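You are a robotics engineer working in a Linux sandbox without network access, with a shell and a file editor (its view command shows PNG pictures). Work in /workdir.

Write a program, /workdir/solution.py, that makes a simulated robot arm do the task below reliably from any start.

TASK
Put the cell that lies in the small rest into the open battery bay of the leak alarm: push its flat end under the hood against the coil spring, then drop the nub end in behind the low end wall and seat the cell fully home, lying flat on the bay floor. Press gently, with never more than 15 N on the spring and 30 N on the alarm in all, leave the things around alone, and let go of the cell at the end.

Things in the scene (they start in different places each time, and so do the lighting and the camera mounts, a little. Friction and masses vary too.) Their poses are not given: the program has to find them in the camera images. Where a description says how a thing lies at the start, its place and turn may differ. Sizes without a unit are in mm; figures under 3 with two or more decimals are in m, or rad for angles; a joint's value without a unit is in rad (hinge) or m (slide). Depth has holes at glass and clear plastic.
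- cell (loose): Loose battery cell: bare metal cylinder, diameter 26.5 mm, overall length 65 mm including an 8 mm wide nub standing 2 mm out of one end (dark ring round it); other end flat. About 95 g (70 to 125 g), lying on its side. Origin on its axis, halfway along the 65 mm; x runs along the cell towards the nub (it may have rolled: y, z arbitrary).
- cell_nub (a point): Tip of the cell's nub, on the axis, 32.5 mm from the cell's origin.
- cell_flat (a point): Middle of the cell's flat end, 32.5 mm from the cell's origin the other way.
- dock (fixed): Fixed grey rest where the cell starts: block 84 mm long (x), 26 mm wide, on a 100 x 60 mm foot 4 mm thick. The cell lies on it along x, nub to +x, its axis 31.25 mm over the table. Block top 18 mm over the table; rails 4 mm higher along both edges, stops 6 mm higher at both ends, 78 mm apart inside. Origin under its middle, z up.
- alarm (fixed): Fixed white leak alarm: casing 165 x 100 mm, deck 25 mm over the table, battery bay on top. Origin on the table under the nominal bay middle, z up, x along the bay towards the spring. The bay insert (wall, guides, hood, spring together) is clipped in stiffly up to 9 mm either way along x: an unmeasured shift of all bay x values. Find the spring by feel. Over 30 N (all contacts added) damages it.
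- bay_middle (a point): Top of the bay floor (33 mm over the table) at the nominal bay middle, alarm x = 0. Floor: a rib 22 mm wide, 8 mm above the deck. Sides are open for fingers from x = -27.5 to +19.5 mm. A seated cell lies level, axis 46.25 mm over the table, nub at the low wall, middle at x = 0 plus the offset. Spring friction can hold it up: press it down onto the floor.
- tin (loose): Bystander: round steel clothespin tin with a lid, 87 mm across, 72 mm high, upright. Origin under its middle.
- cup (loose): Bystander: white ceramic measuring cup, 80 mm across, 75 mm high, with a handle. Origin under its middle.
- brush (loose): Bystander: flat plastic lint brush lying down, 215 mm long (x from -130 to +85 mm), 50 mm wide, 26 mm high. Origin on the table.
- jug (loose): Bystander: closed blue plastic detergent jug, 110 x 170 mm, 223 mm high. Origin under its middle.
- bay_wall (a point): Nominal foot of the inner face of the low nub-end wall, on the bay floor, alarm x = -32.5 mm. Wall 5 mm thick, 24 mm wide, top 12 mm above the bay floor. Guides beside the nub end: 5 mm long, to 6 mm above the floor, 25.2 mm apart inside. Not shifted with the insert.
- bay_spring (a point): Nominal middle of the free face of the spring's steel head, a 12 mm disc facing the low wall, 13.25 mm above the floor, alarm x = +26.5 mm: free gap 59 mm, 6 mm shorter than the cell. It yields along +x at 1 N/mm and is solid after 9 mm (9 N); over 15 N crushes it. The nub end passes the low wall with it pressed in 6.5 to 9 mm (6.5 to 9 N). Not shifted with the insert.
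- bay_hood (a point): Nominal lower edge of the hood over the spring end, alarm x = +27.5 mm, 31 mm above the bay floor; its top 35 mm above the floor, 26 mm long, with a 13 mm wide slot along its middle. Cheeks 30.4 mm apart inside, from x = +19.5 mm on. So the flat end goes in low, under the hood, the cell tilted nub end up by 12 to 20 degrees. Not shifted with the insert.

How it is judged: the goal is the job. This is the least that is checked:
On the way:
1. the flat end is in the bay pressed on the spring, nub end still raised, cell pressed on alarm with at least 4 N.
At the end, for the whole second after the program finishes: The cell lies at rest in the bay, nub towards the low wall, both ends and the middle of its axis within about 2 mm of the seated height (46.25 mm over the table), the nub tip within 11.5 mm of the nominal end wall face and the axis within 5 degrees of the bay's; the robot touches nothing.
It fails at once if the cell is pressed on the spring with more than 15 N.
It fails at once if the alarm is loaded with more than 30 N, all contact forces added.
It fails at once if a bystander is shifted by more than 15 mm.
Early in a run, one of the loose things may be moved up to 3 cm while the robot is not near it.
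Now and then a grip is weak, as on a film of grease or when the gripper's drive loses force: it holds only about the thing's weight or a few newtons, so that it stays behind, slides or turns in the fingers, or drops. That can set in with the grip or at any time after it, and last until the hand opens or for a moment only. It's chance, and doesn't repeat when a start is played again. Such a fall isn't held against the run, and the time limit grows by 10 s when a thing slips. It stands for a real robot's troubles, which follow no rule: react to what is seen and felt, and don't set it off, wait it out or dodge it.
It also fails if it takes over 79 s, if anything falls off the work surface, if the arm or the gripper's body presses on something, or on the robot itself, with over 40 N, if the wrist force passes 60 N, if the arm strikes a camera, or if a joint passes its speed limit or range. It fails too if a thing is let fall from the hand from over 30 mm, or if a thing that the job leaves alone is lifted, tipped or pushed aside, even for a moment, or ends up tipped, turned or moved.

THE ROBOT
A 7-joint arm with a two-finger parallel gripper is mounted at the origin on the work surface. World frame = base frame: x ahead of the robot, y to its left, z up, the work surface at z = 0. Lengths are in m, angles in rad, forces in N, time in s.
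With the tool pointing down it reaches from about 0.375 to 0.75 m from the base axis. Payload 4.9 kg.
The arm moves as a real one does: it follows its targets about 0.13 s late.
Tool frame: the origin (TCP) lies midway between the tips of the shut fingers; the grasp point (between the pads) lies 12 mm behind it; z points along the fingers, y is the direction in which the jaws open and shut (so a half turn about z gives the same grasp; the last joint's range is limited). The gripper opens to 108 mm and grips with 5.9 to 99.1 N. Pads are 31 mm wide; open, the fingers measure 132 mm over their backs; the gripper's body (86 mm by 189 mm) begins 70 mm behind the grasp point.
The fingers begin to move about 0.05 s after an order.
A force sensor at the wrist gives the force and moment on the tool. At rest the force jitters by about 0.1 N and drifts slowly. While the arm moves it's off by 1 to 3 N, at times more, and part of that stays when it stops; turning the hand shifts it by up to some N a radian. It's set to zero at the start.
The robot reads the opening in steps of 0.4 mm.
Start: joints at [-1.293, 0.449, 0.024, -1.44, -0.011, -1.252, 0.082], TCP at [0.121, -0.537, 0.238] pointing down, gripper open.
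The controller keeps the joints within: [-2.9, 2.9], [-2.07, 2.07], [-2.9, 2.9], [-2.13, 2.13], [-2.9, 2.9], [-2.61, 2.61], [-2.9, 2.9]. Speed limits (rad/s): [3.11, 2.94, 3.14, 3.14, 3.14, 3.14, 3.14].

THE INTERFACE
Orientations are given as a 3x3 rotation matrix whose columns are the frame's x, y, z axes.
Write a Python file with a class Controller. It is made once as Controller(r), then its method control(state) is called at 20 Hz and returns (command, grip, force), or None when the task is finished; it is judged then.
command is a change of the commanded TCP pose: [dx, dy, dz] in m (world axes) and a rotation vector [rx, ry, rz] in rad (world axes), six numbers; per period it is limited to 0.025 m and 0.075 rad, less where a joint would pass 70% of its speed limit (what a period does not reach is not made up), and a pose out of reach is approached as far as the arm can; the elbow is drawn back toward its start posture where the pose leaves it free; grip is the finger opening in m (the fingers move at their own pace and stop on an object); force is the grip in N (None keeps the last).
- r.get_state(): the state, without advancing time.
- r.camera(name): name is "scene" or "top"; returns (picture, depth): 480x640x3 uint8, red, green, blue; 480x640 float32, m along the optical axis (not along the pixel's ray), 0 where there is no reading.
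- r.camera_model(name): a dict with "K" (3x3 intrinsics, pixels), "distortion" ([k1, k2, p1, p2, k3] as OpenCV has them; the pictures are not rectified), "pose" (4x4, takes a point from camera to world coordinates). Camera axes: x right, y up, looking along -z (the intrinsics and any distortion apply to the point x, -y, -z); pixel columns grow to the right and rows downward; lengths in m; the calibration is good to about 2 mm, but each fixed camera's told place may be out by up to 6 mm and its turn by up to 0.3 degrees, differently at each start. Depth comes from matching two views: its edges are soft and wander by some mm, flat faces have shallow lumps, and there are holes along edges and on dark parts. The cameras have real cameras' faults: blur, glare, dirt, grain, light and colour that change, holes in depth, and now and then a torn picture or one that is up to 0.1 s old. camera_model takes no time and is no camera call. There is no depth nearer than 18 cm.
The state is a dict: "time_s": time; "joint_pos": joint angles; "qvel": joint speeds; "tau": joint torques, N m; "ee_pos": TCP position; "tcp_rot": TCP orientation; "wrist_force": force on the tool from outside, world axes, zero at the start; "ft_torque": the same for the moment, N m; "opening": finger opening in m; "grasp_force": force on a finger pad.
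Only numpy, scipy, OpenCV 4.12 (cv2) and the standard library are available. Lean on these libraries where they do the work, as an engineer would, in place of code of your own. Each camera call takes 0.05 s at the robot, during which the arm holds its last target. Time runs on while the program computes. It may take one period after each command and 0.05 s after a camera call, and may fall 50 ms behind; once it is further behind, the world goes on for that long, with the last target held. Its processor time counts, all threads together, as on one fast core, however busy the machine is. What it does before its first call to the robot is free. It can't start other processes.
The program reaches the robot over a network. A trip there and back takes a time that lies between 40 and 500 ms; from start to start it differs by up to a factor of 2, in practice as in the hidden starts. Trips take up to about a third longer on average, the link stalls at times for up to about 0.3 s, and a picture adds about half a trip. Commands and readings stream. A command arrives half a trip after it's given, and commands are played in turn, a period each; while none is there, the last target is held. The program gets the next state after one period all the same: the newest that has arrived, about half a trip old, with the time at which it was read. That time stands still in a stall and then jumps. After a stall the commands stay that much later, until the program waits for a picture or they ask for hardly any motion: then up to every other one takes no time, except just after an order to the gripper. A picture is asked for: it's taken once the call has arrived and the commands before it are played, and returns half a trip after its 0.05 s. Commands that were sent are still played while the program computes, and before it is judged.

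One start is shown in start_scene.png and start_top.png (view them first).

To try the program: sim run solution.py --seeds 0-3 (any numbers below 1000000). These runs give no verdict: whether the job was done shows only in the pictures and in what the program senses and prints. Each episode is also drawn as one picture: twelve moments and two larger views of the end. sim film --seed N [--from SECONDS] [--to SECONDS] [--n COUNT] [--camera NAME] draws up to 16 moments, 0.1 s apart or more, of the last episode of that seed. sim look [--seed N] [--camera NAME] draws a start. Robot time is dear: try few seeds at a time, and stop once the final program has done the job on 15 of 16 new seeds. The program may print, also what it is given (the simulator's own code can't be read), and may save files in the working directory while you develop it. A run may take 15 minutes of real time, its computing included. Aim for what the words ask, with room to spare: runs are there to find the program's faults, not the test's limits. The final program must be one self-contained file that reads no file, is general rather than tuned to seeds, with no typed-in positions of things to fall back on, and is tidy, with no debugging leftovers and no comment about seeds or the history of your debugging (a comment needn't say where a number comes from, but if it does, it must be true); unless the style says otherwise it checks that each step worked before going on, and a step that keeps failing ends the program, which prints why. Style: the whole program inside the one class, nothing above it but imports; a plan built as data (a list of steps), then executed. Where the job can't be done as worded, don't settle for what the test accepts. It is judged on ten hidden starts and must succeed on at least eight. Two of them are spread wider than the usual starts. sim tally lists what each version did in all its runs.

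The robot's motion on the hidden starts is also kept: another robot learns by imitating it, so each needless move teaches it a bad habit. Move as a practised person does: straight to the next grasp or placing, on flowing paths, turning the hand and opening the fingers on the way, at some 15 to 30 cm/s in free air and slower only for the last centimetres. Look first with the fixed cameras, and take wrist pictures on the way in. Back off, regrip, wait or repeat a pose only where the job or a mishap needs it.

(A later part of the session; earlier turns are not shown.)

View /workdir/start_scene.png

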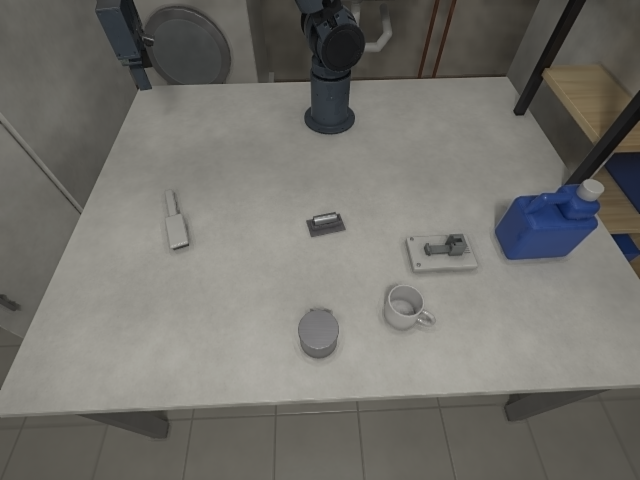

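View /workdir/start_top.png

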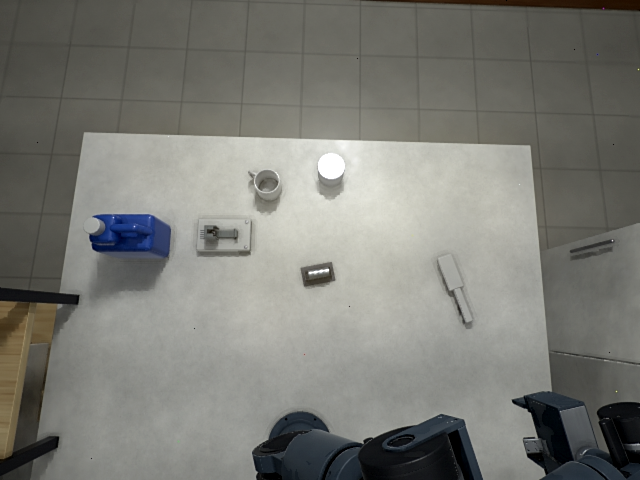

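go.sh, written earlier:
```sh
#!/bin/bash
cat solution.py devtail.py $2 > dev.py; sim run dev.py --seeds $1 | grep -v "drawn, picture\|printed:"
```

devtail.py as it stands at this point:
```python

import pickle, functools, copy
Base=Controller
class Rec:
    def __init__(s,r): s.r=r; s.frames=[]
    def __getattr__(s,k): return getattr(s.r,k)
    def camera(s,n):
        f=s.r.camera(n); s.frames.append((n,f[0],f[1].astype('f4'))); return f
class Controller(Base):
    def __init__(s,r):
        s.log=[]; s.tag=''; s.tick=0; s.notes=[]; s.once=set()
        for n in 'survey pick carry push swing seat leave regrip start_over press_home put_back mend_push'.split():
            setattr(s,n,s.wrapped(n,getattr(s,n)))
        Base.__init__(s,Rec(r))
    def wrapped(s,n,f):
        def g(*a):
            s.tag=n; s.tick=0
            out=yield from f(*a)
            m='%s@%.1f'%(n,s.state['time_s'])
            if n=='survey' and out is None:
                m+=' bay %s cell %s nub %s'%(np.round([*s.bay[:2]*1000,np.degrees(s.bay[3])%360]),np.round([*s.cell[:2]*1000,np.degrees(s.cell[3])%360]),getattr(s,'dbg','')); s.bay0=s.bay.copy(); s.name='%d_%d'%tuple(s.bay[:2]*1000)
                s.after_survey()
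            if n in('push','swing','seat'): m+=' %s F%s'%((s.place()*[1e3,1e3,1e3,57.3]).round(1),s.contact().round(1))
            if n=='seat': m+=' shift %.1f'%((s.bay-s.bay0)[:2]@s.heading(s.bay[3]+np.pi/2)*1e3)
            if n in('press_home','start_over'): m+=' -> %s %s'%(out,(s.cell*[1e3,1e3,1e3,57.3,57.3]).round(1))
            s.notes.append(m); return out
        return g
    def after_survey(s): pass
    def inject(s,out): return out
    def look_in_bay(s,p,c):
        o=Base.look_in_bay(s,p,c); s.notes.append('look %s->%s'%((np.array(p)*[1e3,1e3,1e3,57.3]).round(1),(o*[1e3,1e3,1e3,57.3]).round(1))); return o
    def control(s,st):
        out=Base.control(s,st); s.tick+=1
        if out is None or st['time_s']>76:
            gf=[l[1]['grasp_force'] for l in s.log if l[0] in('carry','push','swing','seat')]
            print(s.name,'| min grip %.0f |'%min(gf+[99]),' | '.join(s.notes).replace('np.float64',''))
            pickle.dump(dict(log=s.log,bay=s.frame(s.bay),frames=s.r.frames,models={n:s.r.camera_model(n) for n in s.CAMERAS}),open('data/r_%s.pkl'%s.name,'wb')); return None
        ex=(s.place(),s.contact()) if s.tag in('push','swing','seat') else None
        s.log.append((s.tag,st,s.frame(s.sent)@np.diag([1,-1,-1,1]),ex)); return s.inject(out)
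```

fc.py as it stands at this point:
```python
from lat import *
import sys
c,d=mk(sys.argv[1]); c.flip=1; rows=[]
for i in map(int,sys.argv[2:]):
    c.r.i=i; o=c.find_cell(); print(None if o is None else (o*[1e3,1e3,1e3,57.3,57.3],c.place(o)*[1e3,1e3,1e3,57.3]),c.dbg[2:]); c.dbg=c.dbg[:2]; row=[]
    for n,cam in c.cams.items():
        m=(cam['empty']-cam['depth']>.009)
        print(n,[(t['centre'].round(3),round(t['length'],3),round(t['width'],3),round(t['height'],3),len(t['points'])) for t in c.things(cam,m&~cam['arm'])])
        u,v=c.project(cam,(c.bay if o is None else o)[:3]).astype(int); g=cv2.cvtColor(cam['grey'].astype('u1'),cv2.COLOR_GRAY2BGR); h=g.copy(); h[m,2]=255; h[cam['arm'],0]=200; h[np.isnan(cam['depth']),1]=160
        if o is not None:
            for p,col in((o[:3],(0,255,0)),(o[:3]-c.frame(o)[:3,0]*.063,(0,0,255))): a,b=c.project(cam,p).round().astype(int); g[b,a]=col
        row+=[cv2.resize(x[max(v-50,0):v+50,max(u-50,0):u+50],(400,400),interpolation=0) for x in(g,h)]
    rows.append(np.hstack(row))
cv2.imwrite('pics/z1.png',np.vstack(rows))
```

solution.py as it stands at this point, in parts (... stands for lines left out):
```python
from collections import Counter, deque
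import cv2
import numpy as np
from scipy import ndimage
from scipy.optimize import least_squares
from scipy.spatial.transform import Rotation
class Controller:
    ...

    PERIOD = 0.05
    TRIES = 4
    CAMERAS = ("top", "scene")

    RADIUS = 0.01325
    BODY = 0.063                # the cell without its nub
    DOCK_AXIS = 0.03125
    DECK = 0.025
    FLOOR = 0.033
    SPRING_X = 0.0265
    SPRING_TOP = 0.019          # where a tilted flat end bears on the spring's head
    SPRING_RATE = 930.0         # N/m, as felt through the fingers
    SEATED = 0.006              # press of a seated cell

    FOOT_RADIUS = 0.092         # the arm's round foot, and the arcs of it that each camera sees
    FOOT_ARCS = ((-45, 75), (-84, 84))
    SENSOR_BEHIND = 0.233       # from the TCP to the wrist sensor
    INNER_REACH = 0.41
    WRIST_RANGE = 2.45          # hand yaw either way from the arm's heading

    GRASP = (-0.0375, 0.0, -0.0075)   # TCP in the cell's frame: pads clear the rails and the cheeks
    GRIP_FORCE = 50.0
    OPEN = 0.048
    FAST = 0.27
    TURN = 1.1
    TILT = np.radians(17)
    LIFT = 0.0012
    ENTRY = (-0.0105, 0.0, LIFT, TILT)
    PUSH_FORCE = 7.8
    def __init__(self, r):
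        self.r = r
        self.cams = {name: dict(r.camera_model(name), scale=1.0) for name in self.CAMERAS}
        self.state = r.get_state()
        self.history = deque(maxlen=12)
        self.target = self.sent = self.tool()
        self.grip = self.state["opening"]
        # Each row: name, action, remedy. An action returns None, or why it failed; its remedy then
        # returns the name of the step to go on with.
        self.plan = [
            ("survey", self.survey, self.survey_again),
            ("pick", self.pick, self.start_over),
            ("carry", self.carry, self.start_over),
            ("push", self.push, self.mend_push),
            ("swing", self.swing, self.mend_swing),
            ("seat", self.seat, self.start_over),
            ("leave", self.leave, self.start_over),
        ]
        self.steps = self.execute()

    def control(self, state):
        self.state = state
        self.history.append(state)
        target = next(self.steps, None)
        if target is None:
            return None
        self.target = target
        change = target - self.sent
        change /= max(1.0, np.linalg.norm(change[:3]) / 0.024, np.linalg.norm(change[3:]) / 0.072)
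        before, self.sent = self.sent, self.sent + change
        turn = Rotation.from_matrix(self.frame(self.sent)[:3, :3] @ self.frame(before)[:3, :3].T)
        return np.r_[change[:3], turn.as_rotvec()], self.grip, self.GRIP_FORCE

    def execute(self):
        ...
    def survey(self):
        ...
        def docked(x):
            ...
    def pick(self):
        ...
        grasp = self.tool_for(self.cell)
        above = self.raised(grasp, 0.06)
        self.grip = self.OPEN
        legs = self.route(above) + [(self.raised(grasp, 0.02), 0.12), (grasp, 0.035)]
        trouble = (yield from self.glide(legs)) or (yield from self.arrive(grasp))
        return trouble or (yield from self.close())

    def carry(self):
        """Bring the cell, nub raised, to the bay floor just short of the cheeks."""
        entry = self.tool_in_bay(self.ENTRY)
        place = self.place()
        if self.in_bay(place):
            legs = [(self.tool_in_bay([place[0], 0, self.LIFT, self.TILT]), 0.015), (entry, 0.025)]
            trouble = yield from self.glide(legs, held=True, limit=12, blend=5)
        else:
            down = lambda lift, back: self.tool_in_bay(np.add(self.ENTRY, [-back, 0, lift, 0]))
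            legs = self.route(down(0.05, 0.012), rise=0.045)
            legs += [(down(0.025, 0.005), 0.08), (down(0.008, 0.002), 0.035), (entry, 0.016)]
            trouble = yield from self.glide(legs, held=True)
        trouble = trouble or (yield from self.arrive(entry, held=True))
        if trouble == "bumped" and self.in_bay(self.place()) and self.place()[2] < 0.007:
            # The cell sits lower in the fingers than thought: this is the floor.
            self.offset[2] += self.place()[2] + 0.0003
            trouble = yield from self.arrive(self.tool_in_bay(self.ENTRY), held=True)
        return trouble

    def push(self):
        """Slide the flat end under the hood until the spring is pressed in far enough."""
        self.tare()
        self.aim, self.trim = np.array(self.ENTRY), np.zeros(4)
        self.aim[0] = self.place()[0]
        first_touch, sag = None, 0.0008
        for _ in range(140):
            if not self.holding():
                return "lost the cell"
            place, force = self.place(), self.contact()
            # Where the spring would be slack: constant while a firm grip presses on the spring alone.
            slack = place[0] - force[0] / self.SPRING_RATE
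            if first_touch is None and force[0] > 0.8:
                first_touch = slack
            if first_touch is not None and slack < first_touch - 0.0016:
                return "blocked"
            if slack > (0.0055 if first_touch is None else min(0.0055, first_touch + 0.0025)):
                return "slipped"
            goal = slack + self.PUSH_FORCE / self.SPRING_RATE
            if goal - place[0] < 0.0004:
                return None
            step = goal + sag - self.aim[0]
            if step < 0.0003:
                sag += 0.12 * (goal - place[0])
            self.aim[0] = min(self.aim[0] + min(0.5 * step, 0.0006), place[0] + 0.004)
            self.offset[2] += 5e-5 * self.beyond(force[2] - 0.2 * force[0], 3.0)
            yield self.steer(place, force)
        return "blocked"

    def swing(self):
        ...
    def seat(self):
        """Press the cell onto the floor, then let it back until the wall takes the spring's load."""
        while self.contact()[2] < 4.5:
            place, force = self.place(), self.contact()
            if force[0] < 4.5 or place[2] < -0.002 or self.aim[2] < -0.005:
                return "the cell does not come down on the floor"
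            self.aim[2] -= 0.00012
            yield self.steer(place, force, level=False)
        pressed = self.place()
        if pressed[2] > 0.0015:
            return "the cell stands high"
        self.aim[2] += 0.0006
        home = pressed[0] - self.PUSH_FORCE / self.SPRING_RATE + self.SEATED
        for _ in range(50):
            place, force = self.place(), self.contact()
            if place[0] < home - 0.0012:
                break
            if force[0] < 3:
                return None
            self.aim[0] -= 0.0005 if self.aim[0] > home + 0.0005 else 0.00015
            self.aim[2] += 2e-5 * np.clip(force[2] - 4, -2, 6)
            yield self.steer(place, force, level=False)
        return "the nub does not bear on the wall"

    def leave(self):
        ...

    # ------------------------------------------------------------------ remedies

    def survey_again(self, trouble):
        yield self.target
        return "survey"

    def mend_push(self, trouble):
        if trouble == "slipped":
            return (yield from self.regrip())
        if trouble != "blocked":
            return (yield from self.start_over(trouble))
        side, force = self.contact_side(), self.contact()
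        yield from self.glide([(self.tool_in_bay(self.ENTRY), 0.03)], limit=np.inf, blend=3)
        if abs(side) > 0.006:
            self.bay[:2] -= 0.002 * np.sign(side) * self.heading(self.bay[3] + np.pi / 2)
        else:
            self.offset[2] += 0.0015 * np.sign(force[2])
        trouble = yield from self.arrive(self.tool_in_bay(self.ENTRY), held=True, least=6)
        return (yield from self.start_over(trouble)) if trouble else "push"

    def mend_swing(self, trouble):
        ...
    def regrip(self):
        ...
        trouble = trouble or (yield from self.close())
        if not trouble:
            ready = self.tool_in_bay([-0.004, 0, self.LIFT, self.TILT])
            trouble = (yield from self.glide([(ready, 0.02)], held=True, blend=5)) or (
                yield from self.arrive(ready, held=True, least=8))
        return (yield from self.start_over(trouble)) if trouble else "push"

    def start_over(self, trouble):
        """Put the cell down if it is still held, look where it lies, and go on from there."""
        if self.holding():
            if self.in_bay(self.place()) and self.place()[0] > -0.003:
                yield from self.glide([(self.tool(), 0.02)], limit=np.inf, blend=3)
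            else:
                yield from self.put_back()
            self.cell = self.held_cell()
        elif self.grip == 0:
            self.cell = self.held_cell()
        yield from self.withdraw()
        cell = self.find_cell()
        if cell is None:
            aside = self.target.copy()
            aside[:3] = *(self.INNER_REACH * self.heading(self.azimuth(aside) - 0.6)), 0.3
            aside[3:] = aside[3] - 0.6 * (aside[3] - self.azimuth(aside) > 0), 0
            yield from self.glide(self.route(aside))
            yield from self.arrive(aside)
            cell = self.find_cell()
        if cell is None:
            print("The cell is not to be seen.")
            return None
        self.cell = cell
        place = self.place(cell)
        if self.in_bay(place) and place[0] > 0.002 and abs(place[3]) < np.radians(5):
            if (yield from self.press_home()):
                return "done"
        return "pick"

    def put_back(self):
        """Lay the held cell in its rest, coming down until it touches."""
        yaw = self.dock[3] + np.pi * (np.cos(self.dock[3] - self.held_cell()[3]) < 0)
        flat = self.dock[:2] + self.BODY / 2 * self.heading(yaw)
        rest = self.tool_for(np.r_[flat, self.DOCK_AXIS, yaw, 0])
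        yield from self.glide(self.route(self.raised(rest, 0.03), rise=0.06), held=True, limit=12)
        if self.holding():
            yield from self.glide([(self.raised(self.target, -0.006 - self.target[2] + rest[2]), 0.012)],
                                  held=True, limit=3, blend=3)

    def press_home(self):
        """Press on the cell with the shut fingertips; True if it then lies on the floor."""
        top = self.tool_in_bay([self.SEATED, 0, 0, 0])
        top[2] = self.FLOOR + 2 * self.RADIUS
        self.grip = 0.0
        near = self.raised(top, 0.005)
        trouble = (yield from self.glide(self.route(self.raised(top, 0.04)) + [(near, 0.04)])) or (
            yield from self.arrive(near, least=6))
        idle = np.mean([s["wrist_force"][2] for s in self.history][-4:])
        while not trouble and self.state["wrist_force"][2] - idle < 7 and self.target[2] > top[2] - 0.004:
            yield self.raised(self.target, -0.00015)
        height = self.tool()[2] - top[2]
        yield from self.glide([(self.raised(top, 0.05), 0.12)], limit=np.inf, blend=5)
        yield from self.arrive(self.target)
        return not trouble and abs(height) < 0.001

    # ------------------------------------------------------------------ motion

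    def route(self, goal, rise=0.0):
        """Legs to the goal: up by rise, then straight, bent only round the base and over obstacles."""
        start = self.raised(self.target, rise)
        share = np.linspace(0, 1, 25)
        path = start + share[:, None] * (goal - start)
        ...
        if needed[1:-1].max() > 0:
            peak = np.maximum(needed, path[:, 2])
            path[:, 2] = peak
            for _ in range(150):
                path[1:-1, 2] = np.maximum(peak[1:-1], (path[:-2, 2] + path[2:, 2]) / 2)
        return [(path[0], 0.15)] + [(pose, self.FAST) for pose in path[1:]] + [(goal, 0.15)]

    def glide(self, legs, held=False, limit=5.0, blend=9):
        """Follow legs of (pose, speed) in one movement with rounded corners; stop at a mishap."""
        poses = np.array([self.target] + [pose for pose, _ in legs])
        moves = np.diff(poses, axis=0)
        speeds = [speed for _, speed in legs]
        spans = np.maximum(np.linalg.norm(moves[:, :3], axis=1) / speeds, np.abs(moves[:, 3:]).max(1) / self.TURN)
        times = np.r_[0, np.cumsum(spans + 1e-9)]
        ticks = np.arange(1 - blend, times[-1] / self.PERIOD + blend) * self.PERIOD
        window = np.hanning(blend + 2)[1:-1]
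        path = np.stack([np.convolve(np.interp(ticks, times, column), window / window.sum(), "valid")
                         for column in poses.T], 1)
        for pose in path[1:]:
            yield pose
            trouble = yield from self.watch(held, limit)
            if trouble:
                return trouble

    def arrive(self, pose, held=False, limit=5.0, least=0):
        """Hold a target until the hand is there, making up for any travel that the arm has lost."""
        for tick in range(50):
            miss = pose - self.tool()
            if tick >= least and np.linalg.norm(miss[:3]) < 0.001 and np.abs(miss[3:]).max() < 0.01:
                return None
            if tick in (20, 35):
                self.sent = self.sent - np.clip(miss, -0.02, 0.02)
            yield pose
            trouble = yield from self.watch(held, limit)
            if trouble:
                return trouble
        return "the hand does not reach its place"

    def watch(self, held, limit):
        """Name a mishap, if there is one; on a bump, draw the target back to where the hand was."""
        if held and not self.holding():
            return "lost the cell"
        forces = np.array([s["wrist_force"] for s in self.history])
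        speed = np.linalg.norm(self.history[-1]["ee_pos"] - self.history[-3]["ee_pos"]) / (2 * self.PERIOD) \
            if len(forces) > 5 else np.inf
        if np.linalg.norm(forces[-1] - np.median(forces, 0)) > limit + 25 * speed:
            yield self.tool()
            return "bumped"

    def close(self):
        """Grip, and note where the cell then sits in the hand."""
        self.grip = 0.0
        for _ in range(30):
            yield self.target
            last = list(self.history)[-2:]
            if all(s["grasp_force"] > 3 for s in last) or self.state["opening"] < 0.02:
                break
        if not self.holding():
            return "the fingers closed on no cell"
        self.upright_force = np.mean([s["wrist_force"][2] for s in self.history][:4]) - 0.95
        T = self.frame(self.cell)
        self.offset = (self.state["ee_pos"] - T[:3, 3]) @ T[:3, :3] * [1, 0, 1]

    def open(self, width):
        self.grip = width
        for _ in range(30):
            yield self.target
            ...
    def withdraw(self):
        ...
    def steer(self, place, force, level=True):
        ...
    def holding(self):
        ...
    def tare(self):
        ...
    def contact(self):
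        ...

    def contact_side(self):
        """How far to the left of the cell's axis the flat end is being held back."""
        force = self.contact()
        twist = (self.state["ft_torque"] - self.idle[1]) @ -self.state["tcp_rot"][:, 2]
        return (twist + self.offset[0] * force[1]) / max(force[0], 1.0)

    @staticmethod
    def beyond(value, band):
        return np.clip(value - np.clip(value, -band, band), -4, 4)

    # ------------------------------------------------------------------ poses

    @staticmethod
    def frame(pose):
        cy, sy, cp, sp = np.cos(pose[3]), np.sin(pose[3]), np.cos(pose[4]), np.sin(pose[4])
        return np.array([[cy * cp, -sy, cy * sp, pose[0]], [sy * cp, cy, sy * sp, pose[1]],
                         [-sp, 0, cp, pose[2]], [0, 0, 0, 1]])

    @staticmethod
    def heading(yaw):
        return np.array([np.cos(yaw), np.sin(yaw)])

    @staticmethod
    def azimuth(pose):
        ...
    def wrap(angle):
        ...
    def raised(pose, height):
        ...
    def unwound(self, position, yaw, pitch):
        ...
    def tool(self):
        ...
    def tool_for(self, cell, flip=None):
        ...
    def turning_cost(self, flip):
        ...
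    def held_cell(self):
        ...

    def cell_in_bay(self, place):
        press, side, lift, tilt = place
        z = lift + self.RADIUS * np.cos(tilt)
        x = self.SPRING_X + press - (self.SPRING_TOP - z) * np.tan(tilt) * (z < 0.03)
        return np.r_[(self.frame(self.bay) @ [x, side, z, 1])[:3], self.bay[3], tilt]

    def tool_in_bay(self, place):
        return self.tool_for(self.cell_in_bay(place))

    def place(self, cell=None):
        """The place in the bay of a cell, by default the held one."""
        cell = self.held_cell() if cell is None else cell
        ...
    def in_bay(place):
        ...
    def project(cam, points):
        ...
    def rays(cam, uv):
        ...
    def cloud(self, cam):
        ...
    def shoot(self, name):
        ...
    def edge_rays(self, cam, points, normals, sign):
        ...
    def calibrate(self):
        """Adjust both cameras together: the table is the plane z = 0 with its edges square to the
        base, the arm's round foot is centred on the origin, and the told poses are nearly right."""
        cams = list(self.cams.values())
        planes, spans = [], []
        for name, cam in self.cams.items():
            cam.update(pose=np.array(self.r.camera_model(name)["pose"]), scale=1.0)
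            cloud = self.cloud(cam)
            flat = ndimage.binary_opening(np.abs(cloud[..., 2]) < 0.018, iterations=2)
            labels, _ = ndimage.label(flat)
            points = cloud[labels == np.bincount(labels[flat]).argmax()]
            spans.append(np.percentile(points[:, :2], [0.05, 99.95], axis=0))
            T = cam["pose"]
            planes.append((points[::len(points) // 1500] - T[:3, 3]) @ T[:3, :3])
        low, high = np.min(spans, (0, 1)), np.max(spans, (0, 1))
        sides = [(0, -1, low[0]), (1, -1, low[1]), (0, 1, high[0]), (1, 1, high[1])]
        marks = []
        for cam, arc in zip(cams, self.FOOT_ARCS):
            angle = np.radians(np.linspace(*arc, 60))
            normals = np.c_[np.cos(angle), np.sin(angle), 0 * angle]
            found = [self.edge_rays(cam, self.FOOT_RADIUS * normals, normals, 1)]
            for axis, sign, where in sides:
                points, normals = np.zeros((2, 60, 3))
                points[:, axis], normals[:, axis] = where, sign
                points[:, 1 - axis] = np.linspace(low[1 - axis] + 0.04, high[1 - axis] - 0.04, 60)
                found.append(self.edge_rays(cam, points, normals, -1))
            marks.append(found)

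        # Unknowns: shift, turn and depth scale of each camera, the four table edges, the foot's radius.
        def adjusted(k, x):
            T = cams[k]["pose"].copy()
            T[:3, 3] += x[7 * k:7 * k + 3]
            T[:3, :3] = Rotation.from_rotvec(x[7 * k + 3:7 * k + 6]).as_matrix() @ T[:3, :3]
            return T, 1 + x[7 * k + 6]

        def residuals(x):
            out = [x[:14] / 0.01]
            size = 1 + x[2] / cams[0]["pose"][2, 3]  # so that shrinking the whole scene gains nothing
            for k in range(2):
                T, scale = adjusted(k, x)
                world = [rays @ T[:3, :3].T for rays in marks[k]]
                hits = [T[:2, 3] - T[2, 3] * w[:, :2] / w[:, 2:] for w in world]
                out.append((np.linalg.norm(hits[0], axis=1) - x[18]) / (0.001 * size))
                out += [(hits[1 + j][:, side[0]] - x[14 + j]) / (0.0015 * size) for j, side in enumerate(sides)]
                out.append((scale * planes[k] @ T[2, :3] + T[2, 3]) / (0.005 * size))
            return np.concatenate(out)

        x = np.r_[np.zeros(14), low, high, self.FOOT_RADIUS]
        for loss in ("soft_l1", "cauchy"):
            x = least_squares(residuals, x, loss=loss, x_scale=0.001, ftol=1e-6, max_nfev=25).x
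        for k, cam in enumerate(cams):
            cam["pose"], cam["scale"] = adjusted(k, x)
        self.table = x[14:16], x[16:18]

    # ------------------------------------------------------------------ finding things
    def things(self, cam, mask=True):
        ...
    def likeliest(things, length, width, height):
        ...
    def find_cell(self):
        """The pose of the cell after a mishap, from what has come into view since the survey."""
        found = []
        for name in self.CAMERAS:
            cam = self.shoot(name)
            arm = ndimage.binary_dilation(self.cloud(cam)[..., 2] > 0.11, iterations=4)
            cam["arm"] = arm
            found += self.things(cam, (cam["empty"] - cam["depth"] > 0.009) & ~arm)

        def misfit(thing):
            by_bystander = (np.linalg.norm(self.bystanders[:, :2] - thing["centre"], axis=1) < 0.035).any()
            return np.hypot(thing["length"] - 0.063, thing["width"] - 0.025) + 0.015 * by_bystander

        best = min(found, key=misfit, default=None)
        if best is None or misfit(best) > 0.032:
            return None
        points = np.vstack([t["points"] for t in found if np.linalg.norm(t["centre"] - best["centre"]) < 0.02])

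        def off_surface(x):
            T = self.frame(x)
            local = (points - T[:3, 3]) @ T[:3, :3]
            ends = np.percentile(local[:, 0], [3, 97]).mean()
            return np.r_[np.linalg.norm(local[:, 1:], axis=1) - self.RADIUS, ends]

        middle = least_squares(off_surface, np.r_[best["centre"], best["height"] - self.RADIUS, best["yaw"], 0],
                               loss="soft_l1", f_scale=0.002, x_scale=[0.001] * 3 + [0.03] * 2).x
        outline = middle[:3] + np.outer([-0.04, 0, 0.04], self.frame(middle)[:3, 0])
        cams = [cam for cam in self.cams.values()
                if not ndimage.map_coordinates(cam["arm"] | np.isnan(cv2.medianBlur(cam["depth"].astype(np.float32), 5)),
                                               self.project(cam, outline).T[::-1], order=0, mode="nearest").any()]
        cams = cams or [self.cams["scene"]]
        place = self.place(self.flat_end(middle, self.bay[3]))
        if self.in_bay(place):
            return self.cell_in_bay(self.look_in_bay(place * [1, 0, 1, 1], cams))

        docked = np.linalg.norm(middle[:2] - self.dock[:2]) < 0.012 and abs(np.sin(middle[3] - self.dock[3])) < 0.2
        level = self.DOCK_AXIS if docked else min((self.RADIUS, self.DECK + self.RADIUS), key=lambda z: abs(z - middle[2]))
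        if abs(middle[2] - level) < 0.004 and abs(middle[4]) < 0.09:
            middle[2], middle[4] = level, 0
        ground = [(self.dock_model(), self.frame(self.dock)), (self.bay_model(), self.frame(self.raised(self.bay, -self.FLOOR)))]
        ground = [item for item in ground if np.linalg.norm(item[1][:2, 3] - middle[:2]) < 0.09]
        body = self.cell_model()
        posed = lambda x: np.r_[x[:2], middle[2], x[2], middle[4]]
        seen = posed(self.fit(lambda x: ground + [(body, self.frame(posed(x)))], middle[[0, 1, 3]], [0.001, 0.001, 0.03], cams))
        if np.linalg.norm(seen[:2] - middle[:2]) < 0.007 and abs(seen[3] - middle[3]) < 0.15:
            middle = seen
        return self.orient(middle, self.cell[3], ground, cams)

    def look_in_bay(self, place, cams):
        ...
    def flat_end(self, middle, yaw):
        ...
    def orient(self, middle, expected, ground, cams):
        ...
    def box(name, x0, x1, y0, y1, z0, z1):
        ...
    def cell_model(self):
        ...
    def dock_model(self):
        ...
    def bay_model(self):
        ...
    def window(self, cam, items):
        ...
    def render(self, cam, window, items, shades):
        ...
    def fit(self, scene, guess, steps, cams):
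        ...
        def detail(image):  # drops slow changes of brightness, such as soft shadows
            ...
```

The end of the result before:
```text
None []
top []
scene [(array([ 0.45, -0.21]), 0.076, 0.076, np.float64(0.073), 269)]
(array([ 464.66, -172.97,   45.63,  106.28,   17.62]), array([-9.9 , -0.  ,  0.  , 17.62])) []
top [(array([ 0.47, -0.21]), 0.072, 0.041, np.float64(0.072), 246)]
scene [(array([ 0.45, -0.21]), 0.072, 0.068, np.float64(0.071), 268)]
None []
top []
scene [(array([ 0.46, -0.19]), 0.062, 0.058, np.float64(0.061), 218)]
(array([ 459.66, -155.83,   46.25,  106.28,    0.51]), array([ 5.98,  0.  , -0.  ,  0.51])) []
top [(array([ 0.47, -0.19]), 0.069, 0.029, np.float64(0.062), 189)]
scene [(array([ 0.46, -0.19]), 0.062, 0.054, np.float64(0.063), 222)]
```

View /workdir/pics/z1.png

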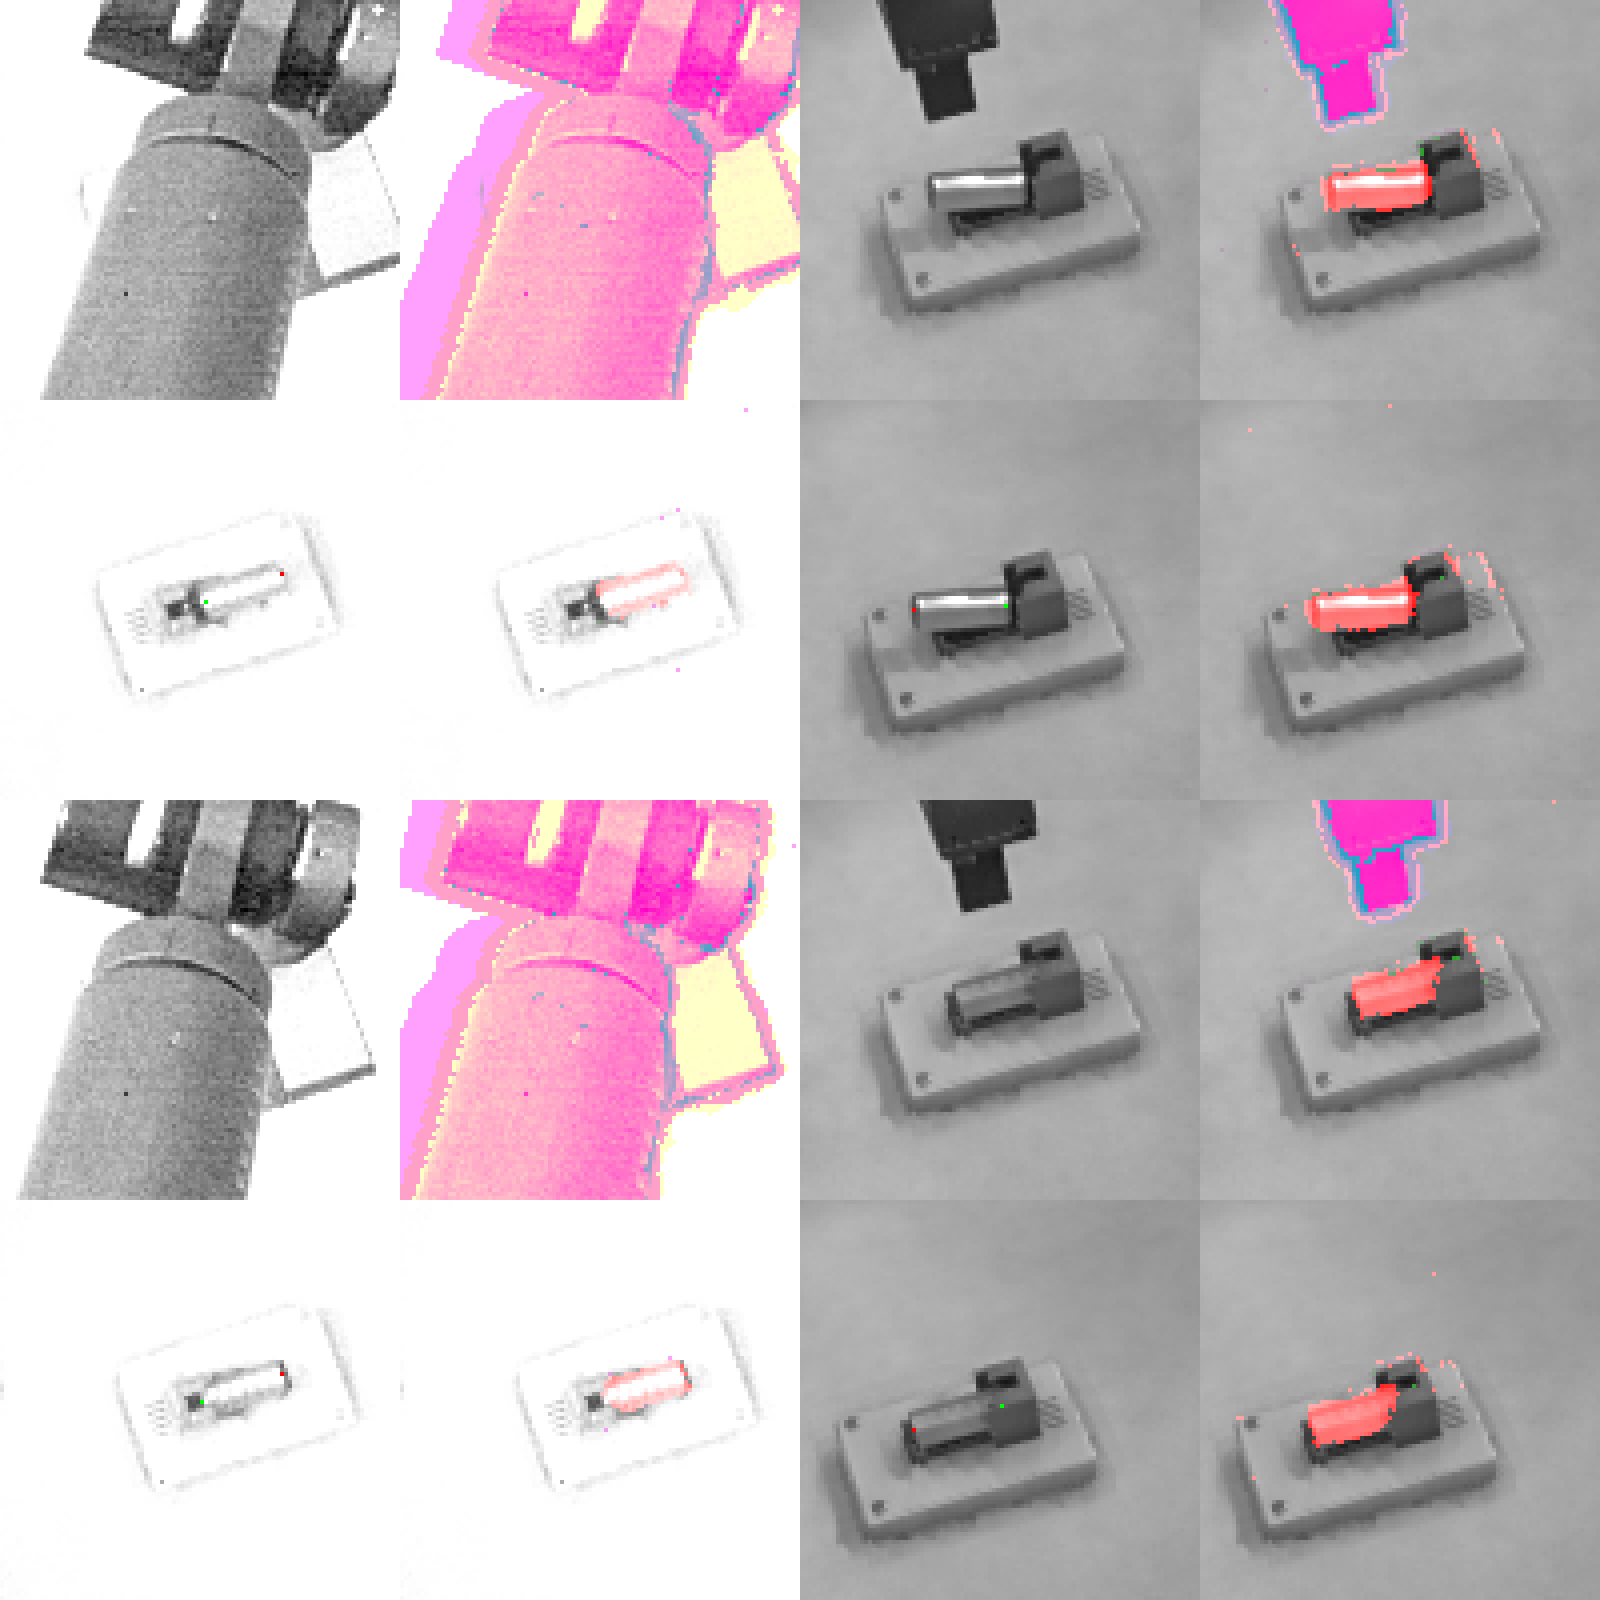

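```bash
cd /workdir; python3 - <<'E'
s=open('solution.py').read()
def rep(a,b,n=1):
    global s
    assert s.count(a)>=1,a
    s=s.replace(a,b)
def between(a,b,new):
    global s
    i=s.index(a); j=s.index(b,i); s=s[:i]+new+s[j:]
rep("    GRIP_FORCE = 50.0\n","    FIRM = 50.0\n    GENTLE = 14.0               # grip while landing: a cell that sits askew turns before it presses hard\n")
rep("    SENSOR_BEHIND =","    SCALE = 1.0015              # the calibrated scene comes out small against touch by this factor\n    SENSOR_BEHIND =")
rep("""            cam["pose"], cam["scale"] = adjusted(k, x)
""","""            cam["pose"], cam["scale"] = adjusted(k, x)
            cam["pose"][:3, 3] *= self.SCALE
            cam["scale"] *= self.SCALE
""")
rep("""        self.grip = self.state["opening"]
""","""        self.grip, self.squeeze = self.state["opening"], self.FIRM
""")
rep("self.grip, self.GRIP_FORCE","self.grip, self.squeeze")
rep('("carry", self.carry, self.start_over)','("carry", self.carry, self.mend_carry)')
between("    def carry(self)","    def push(self)",'''    def carry(self):
        """Bring the cell, nub raised, to the bay floor just short of the cheeks."""
        place = self.place()
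        if self.in_bay(place):
            return (yield from self.raise_nub(place))
        over = lambda lift, back: self.tool_in_bay(np.add(self.ENTRY, [-back, 0, lift, 0]))
        legs = self.route(over(0.05, 0.012), rise=0.045)
        legs += [(over(0.025, 0.005), 0.08), (over(0.008, 0.002), 0.035), (over(0, 0), 0.016)]
        return (yield from self.land(legs, limit=3.5))

''')
rep("""        self.aim[0] = self.place()[0]
""","""        self.aim[0] = self.place()[0]
        self.squeeze = self.FIRM
""")
rep("""        while self.contact()[2] < 4.5:""","""        while self.contact()[2] < 5:""")
rep("            self.aim[2] -= 0.00012\n","            self.aim[2] -= self.press_step(force[2])\n")
rep("self.aim[2] += 0.0006\n","self.aim[2] += 0.0003\n")
rep("2e-5 * np.clip(force[2] - 4, -2, 6)","2e-5 * np.clip(force[2] - 4, -4, 6)")
rep("""    @staticmethod
    def beyond(""","""    @staticmethod
    def press_step(force):
        \"\"\"How far to go down in one period while pressing: less as the force builds.\"\"\"
        return 0.00014 * np.clip(1.2 - force / 5.5, 0.25, 1)

    @staticmethod
    def beyond(""")
between("    def mend_push(self","    def start_over(self",'''    def mend_carry(self, trouble):
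        place = self.place()
        if trouble == "bumped" and self.in_bay(place - [0, 0, 0.006, 0]):
            return (yield from self.regrip(place[0]))
        return (yield from self.start_over(trouble))

    def mend_push(self, trouble):
        if trouble == "slipped":
            return (yield from self.rest_and_regrip())
        if trouble == "blocked":
            side, force = self.contact_side(), self.contact()
            yield from self.glide([(self.tool_in_bay(self.ENTRY), 0.03)], limit=np.inf, blend=3)
            if abs(side) > 0.006:
                self.bay[:2] -= 0.002 * np.sign(side) * self.heading(self.bay[3] + np.pi / 2)
            else:
                self.offset[2] += 0.0015 * np.sign(force[2])
            trouble = yield from self.arrive(self.tool_in_bay(self.ENTRY), held=True, limit=np.inf, least=8)
        return (yield from self.start_over(trouble)) if trouble else "push"

    def mend_swing(self, trouble):
        if trouble == "slipped" and self.holding() and self.place()[3] > np.radians(11):
            return (yield from self.rest_and_regrip())
        return (yield from self.start_over(trouble))

    def rest_and_regrip(self):
        """Draw back until the spring is slack, lower the cell onto floor and wall, and grip it afresh."""
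        yield self.tool()
        yield from self.arrive(self.target, limit=np.inf, least=6)
        slack = self.place()[0] - max(self.contact()[0], 0) / self.SPRING_RATE
        rest = self.tool_in_bay([slack - 0.0003, 0, 0.0007, self.resting(0)[3] + 0.015])
        self.squeeze = self.GENTLE
        yield from self.glide([(rest, 0.015)], limit=np.inf, blend=5)
        yield from self.arrive(rest, limit=np.inf)
        return (yield from self.regrip(-0.0005))

    def regrip(self, press):
        """Open just enough for the cell to settle on floor and wall, and take hold of it there."""
        yield from self.open(0.033)
        self.offset = np.array(self.GRASP)
        place = self.resting(press)
        self.cell = self.cell_in_bay(place)
        grasp = self.tool_for(self.cell)
        yield from self.arrive(self.target, limit=np.inf, least=5)
        self.history.clear()
        trouble = (yield from self.glide([(grasp, 0.025)], blend=3)) or (yield from self.arrive(grasp))
        trouble = trouble or (yield from self.close()) or (yield from self.raise_nub(place))
        return (yield from self.start_over(trouble)) if trouble else "push"

''')
rep("""            if self.in_bay(self.place()) and self.place()[0] > -0.003:
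                yield from self.glide([(self.tool(), 0.02)], limit=np.inf, blend=3)
""","""            if self.in_bay(self.place()):
                yield self.tool()
""")
between("        yield from self.glide(self.route(self.raised(rest, 0.03)","    def press_home(",'''        legs = self.route(self.raised(rest, 0.045), rise=0.04) + [(self.raised(rest, 0.01), 0.04), (rest, 0.015)]
        yield from self.land(legs, limit=12)

''')
between("        near = self.raised(top, 0.005)","    # ------------------------------------------------------------------ motion",'''        near = self.raised(top, 0.0045)
        legs = self.route(self.raised(top, 0.04)) + [(self.raised(top, 0.012), 0.06), (near, 0.015)]
        trouble = (yield from self.glide(legs)) or (yield from self.arrive(near))
        idle, force = np.median([s["wrist_force"][2] for s in self.history]), 0.0
        while not trouble and force < 5.5 and self.target[2] > top[2] - 0.004:
            yield self.raised(self.target, -self.press_step(force))
            force = self.state["wrist_force"][2] - idle
        height = self.tool()[2] - top[2]
        self.dbg2 = height
        yield from self.glide([(self.raised(top, 0.05), 0.12)], limit=np.inf, blend=5)
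        yield from self.arrive(self.target)
        return not trouble and abs(height) < 0.001

''')
rep("""    def glide(self, legs""",'''    def land(self, legs, limit):
        """Carry the cell along the legs, easing the grip for the last part of the way down."""
        goal = legs[-1][0]
        self.soft_near = goal[:3]
        trouble = (yield from self.glide(legs, held=True, limit=limit)) or (yield from self.arrive(goal, True, limit))
        self.soft_near = None
        return trouble

    def raise_nub(self, place):
        """From a cell gripped where it lies in the bay to the entry tilt, clear of the spring."""
        ready = self.tool_in_bay([min(place[0], -0.0045), 0, self.LIFT, self.TILT])
        legs = [(self.tool_in_bay([place[0], 0, self.LIFT, self.TILT]), 0.015), (ready, 0.02)]
        return (yield from self.glide(legs, held=True, limit=12, blend=5)) or (
            yield from self.arrive(ready, held=True, limit=12, least=8))

    def glide(self, legs''')
rep("""            yield pose
            trouble = yield from self.watch(held, limit)
            if trouble:
                return trouble

    def arrive""","""            if self.soft_near is not None and np.linalg.norm(pose[:3] - self.soft_near) < 0.035:
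                self.squeeze = self.GENTLE
            yield pose
            trouble = yield from self.watch(held, limit)
            if trouble:
                return trouble

    def arrive""")
rep("""        self.history = deque(maxlen=12)
""","""        self.history = deque(maxlen=12)
        self.soft_near = None
""")
between("    def watch(self","    def close(self",'''    def watch(self, held, limit):
        """Name a mishap, if there is one. A bump is a sudden change of force; the hand backs off it."""
        if held and not self.holding():
            yield from self.brake()
            return "lost the cell"
        if len(self.history) < 5:
            return None
        forces = np.array([s["wrist_force"] for s in self.history])
        jolt = forces[-1] - np.median(forces, 0)
        speed = np.linalg.norm(self.history[-1]["ee_pos"] - self.history[-3]["ee_pos"]) / (2 * self.PERIOD)
        if np.linalg.norm(jolt) > limit + 25 * speed:
            back = self.tool() + np.r_[0.001 * jolt / np.linalg.norm(jolt), 0, 0]
            for _ in range(8):
                yield back
            self.history.clear()
            return "bumped"

    def brake(self):
        """Run out the present movement over a few periods."""
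        step = self.last_step
        for share in (0.7, 0.4, 0.15):
            yield self.target + share * step * [1, 1, step[2] > 0, 1, 1]

''')
rep("        self.target = target\n","        self.target, self.last_step = target, target - self.target\n")
rep("""        self.grip = 0.0
        for _ in range(30):""","""        self.grip, self.squeeze = 0.0, self.FIRM
        for _ in range(30):""")
rep("""            if all(s["grasp_force"] > 3 for s in last) or""","""            if (len(last) == 2 and all(s["grasp_force"] > 3 for s in last)) or""")
rep("""        self.upright_force = np.mean([s["wrist_force"][2] for s in self.history][:4]) - 0.95
""","""        if abs(self.cell[4]) < 0.1:
            self.upright_force = np.mean([s["wrist_force"][2] for s in self.history][:4]) - self.WEIGHT
""")
rep("    DOCK_AXIS =","    WEIGHT = 0.95\n    DOCK_AXIS =")
rep("""    def tool_in_bay(self""",'''    def resting(self, press):
        """The place of a cell that lies with its flat end on the floor and its body on the wall."""
        return np.array([press, 0, 0, np.arctan2(0.012, 0.0543 + 1.09 * press)])

    def tool_in_bay(self''')
rep("""            cam["arm"] = arm
            found += self.things(cam, (cam["empty"] - cam["depth"] > 0.009) & ~arm)
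""","""            cam["arm"] = arm
            depth = np.nan_to_num(cam["depth"])
            smeared = ndimage.morphological_gradient(cv2.medianBlur(depth, 3), size=3) > 0.02
            found += self.things(cam, (cam["empty"] - cam["depth"] > 0.009) & ~arm & ~smeared)
""")
rep("""            return self.cell_in_bay(self.look_in_bay(place * [1, 0, 1, 1], cams))
""","""            place = self.look_in_bay(place * [1, 0, 1, 1], cams)
            if place[0] < 0.002 and abs(place[3] - self.resting(place[0])[3]) < np.radians(4.5):
                place = self.resting(place[0])
            return self.cell_in_bay(place)
""")
rep("""thing["length"] - 0.063, thing["width"] - 0.025""","""thing["length"] - 0.058, thing["width"] - 0.022""")
open('solution.py','w').write(s)
E
sed -i "s/put_back mend_push'/put_back mend_push rest_and_regrip'/; s/m+=' -> %s %s'%(out,/m+=' -> %s %s %s'%(out,getattr(s,'dbg2',''),/" devtail.py
sed -i "s/print(n,\[(t\['centre'\]/m\&=~(solution.ndimage.morphological_gradient(cv2.medianBlur(np.nan_to_num(cam['depth']),3),size=3)>.02); print(n,[(t['centre']/" fc.py
python3 fc.py 468_-186 6 12 18 24
cat > inj.py <<'E'
Dev=Controller
class Controller(Dev):
    """drop the cell at a time in the carry that depends on the start"""
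    def inject(s,out):
        k=int(abs(s.bay0[1])*1e3) if hasattr(s,'bay0') else 0
        if s.tag=='carry' and 'd' not in s.once and s.tick>=DROP[k%len(DROP)]:
            if s.tick>=DROP[k%len(DROP)]+5: s.once.add('d')
            return out[0],.031,out[2]
        return out
DROP=[6,16,24,32,40]
E
./go.sh 10-15 inj.py
```

```text
(array([ 465.44, -173.62,   45.76,  106.34,   15.66]), array([-10.54,   0.  ,  -0.  ,  15.66])) []
top []
scene [(array([ 0.47, -0.2 ]), 0.066, 0.031, np.float64(0.073), 209)]
(array([ 465.28, -173.08,   45.77,  106.34,   15.46]), array([-10.01,   0.  ,   0.  ,  15.46])) []
top [(array([ 0.47, -0.2 ]), 0.059, 0.023, np.float64(0.072), 148)]
scene [(array([ 0.47, -0.2 ]), 0.067, 0.028, np.float64(0.071), 204)]
(array([ 460.41, -156.44,   46.25,  106.34,    0.49]), array([5.65, 0.  , 0.  , 0.49])) []
top []
scene [(array([ 0.47, -0.19]), 0.062, 0.027, np.float64(0.062), 181)]
(array([ 460.31, -156.13,   46.25,  106.34,    0.46]), array([5.98, 0.  , 0.  , 0.46])) []
top [(array([ 0.47, -0.19]), 0.071, 0.027, np.float64(0.062), 154)]
scene [(array([ 0.48, -0.19]), 0.063, 0.029, np.float64(0.064), 181)]
seed 10: ran (23.02 s, 0.73 s of it while the program computed)
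  peaks (forces smoothed over 0.04 s; joint_speed as a share of its limit): {'wrist_N': 13.12, 'joint_speed': 0.3}
    5.9 s, carry: lost the cell
    The cell is seated.
    559_176 | min grip 0 | survey@0.0 bay [559. 177.  70.] cell [ 453. -249.   90.] nub [((0.18), 0, None), ((0.19), 5, 0.96)] | pick@4.8 | carry@5.9 | start_over@7.2 -> pick  [ 482.4 -161.7   13.2   84.9    0. ] | pick@10.4 | carry@13.8 | push@16.5 [ 7.8 -0.   1.2 17.2] F[7.5 0.1 1. ] | swing@18.1 [7.6 0.  0.8 0.8] F[8.  0.8 1.2] | seat@19.9 [ 5.4  0.5 -0.   0. ] F[ 2.8 -1.9  1.7] shift -0.0 | look [6. 0. 0. 0.]->[6.2 0.  0.  1.9] | leave@21.2
seed 11: ran (25.67 s, 0.81 s of it while the program computed)
  peaks (forces smoothed over 0.04 s; joint_speed as a share of its limit): {'wrist_N': 10.76, 'joint_speed': 0.42}
    7.5 s, carry: lost the cell
    The cell is seated.
    590_203 | min grip 0 | survey@0.0 bay [590. 203.  63.] cell [ 617. -174.   39.] nub [((-0.1), 0, None), ((0.51), 33, 0.63)] | pick@5.6 | carry@7.5 | start_over@8.9 -> pick  [577.6 117.8  13.2  40.6   0. ] | pick@14.3 | carry@16.8 | push@19.2 [ 8.8 -0.1  1.3 17.1] F[7.4 0.3 1. ] | swing@20.9 [ 8.6 -0.4  0.8  0.4] F[ 8.  -0.5  1.3] | seat@22.4 [ 6.2  0.1  0.1 -0.1] F[ 2.2 -1.9  1.2] shift -0.0 | look [6. 0. 0. 0.]->[6.3 0.  0.  1.5] | leave@23.8
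seed 12: ran (29.5 s, 1.02 s of it while the program computed)
  peaks (forces smoothed over 0.04 s; joint_speed as a share of its limit): {'wrist_N': 10.33, 'joint_speed': 0.27}
    7.2 s, carry: lost the cell
    21.3 s, leave: the cell does not look seated
    The cell is seated.
    429_-161 | min grip 0 | survey@0.0 bay [ 430. -162.   72.] cell [580. 107.  71.] nub [((-0.16), 1, 0.44), ((0.02), 0, None)] | pick@6.1 | carry@7.2 | start_over@8.4 -> pick  [520.8  14.8  13.2  68.2   0. ] | pick@11.7 | carry@14.6 | push@16.7 [ 7.4  0.2  1.3 17.2] F[ 7.4 -0.5  1.1] | swing@18.4 [ 6.9 -0.5  0.6  0.3] F[ 8.  -0.   1.5] | seat@19.9 [ 4.8 -0.2 -0.1  0. ] F[2.3 0.3 6.1] shift -0.0 | look [6. 0. 0. 0.]->[6.7 0.  0.  4.4] | leave@21.3 | look [ 1.2  0.   3.1 -5.3]->[6.6 0.  0.  4.2] | press_home@28.1 -> True -0.00044603457725183454 [ 440.  -130.6   46.2   71.6    4.2] | start_over@28.1 -> done -0.00044603457725183454 [ 440.  -130.6   46.2   71.6    4.2]
seed 13: ran (23.32 s, 0.6 s of it while the program computed)
  peaks (forces smoothed over 0.04 s; joint_speed as a share of its limit): {'wrist_N': 9.76, 'joint_speed': 0.26}
    6.7 s, carry: lost the cell
    The cell is seated.
    544_-130 | min grip 0 | survey@0.0 bay [ 544. -131.   76.] cell [657. 159.  31.] nub [((-0.27), 9, 0.52), ((0.33), 20, 0.68)] | pick@6.1 | carry@6.7 | start_over@8.0 -> pick  [654.1 156.6  31.2  30.9   0. ] | pick@11.1 | carry@14.3 | push@16.7 [ 8.4  0.1  1.2 17.1] F[7.5 0.2 1.3] | swing@18.4 [ 7.9 -0.3  0.5  0.2] F[ 8.1 -0.1  1.5] | seat@20.0 [ 5.6 -0.2 -0.1 -0.1] F[2.6 0.6 7. ] shift 0.0 | look [6. 0. 0. 0.]->[5.8 0.  0.  1.3] | leave@21.3
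seed 14: ran (23.42 s, 0.49 s of it while the program computed)
  peaks (forces smoothed over 0.04 s; joint_speed as a share of its limit): {'wrist_N': 9.28, 'joint_speed': 0.23}
    7.4 s, carry: lost the cell
    The cell is seated.
    626_-96 | min grip 0 | survey@0.0 bay [627. -97. 111.] cell [531. 242.  96.] nub [((-0.2), 5, 0.65), ((-0.38), 19, 0.56)] | pick@6.3 | carry@7.4 | start_over@8.7 -> pick  [562.  139.1  13.2  99.5   0. ] | pick@11.7 | carry@14.7 | push@17.2 [ 8.8 -0.   1.5 17.2] F[ 7.4 -0.7  1.2] | swing@18.9 [ 8.2 -0.   0.4  0.4] F[7.9 0.3 1.3] | seat@20.2 [ 6.1 -0.5 -0.1  0.1] F[2.8 1.1 7.9] shift 0.1 | look [6. 0. 0. 0.]->[5.8 0.  0.  0. ] | leave@21.6
seed 15: ran (33.25 s, 0.98 s of it while the program computed)
  peaks (forces smoothed over 0.04 s; joint_speed as a share of its limit): {'wrist_N': 13.45, 'joint_speed': 0.3}
    5.2 s, carry: bumped
    9.9 s, carry: lost the cell
    14.5 s, carry: bumped
    The cell is seated.
    449_155 | min grip 0 | survey@0.0 bay [450. 155.  64.] cell [ 480. -223.   56.] nub [((0.08), 0, None), ((0.47), 25, 0.57)] | pick@4.7 | carry@5.2 | start_over@6.5 -> pick  [ 480.6 -223.9   31.2   55.1    0. ] | pick@9.3 | carry@9.9 | start_over@11.1 -> pick  [ 480.8 -224.1   31.2   55.6    0. ] | pick@14.1 | carry@14.5 | put_back@16.8 | start_over@18.1 -> pick  [ 483.  -220.1   31.2   54.8    0. ] | pick@21.1 | carry@24.5 | push@26.8 [ 7.5  0.1  1.2 17.3] F[ 7.5 -0.   0.7] | swing@28.4 [ 7.4 -0.1  0.6  0.6] F[8.2 0.8 1.7] | seat@30.0 [ 5.  -0.3  0.1  0.1] F[ 2.4 -0.1 -1.5] shift 0.2 | look [6. 0. 0. 0.]->[5.3 0.  0.  2.4] | leave@31.5
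6 run
```

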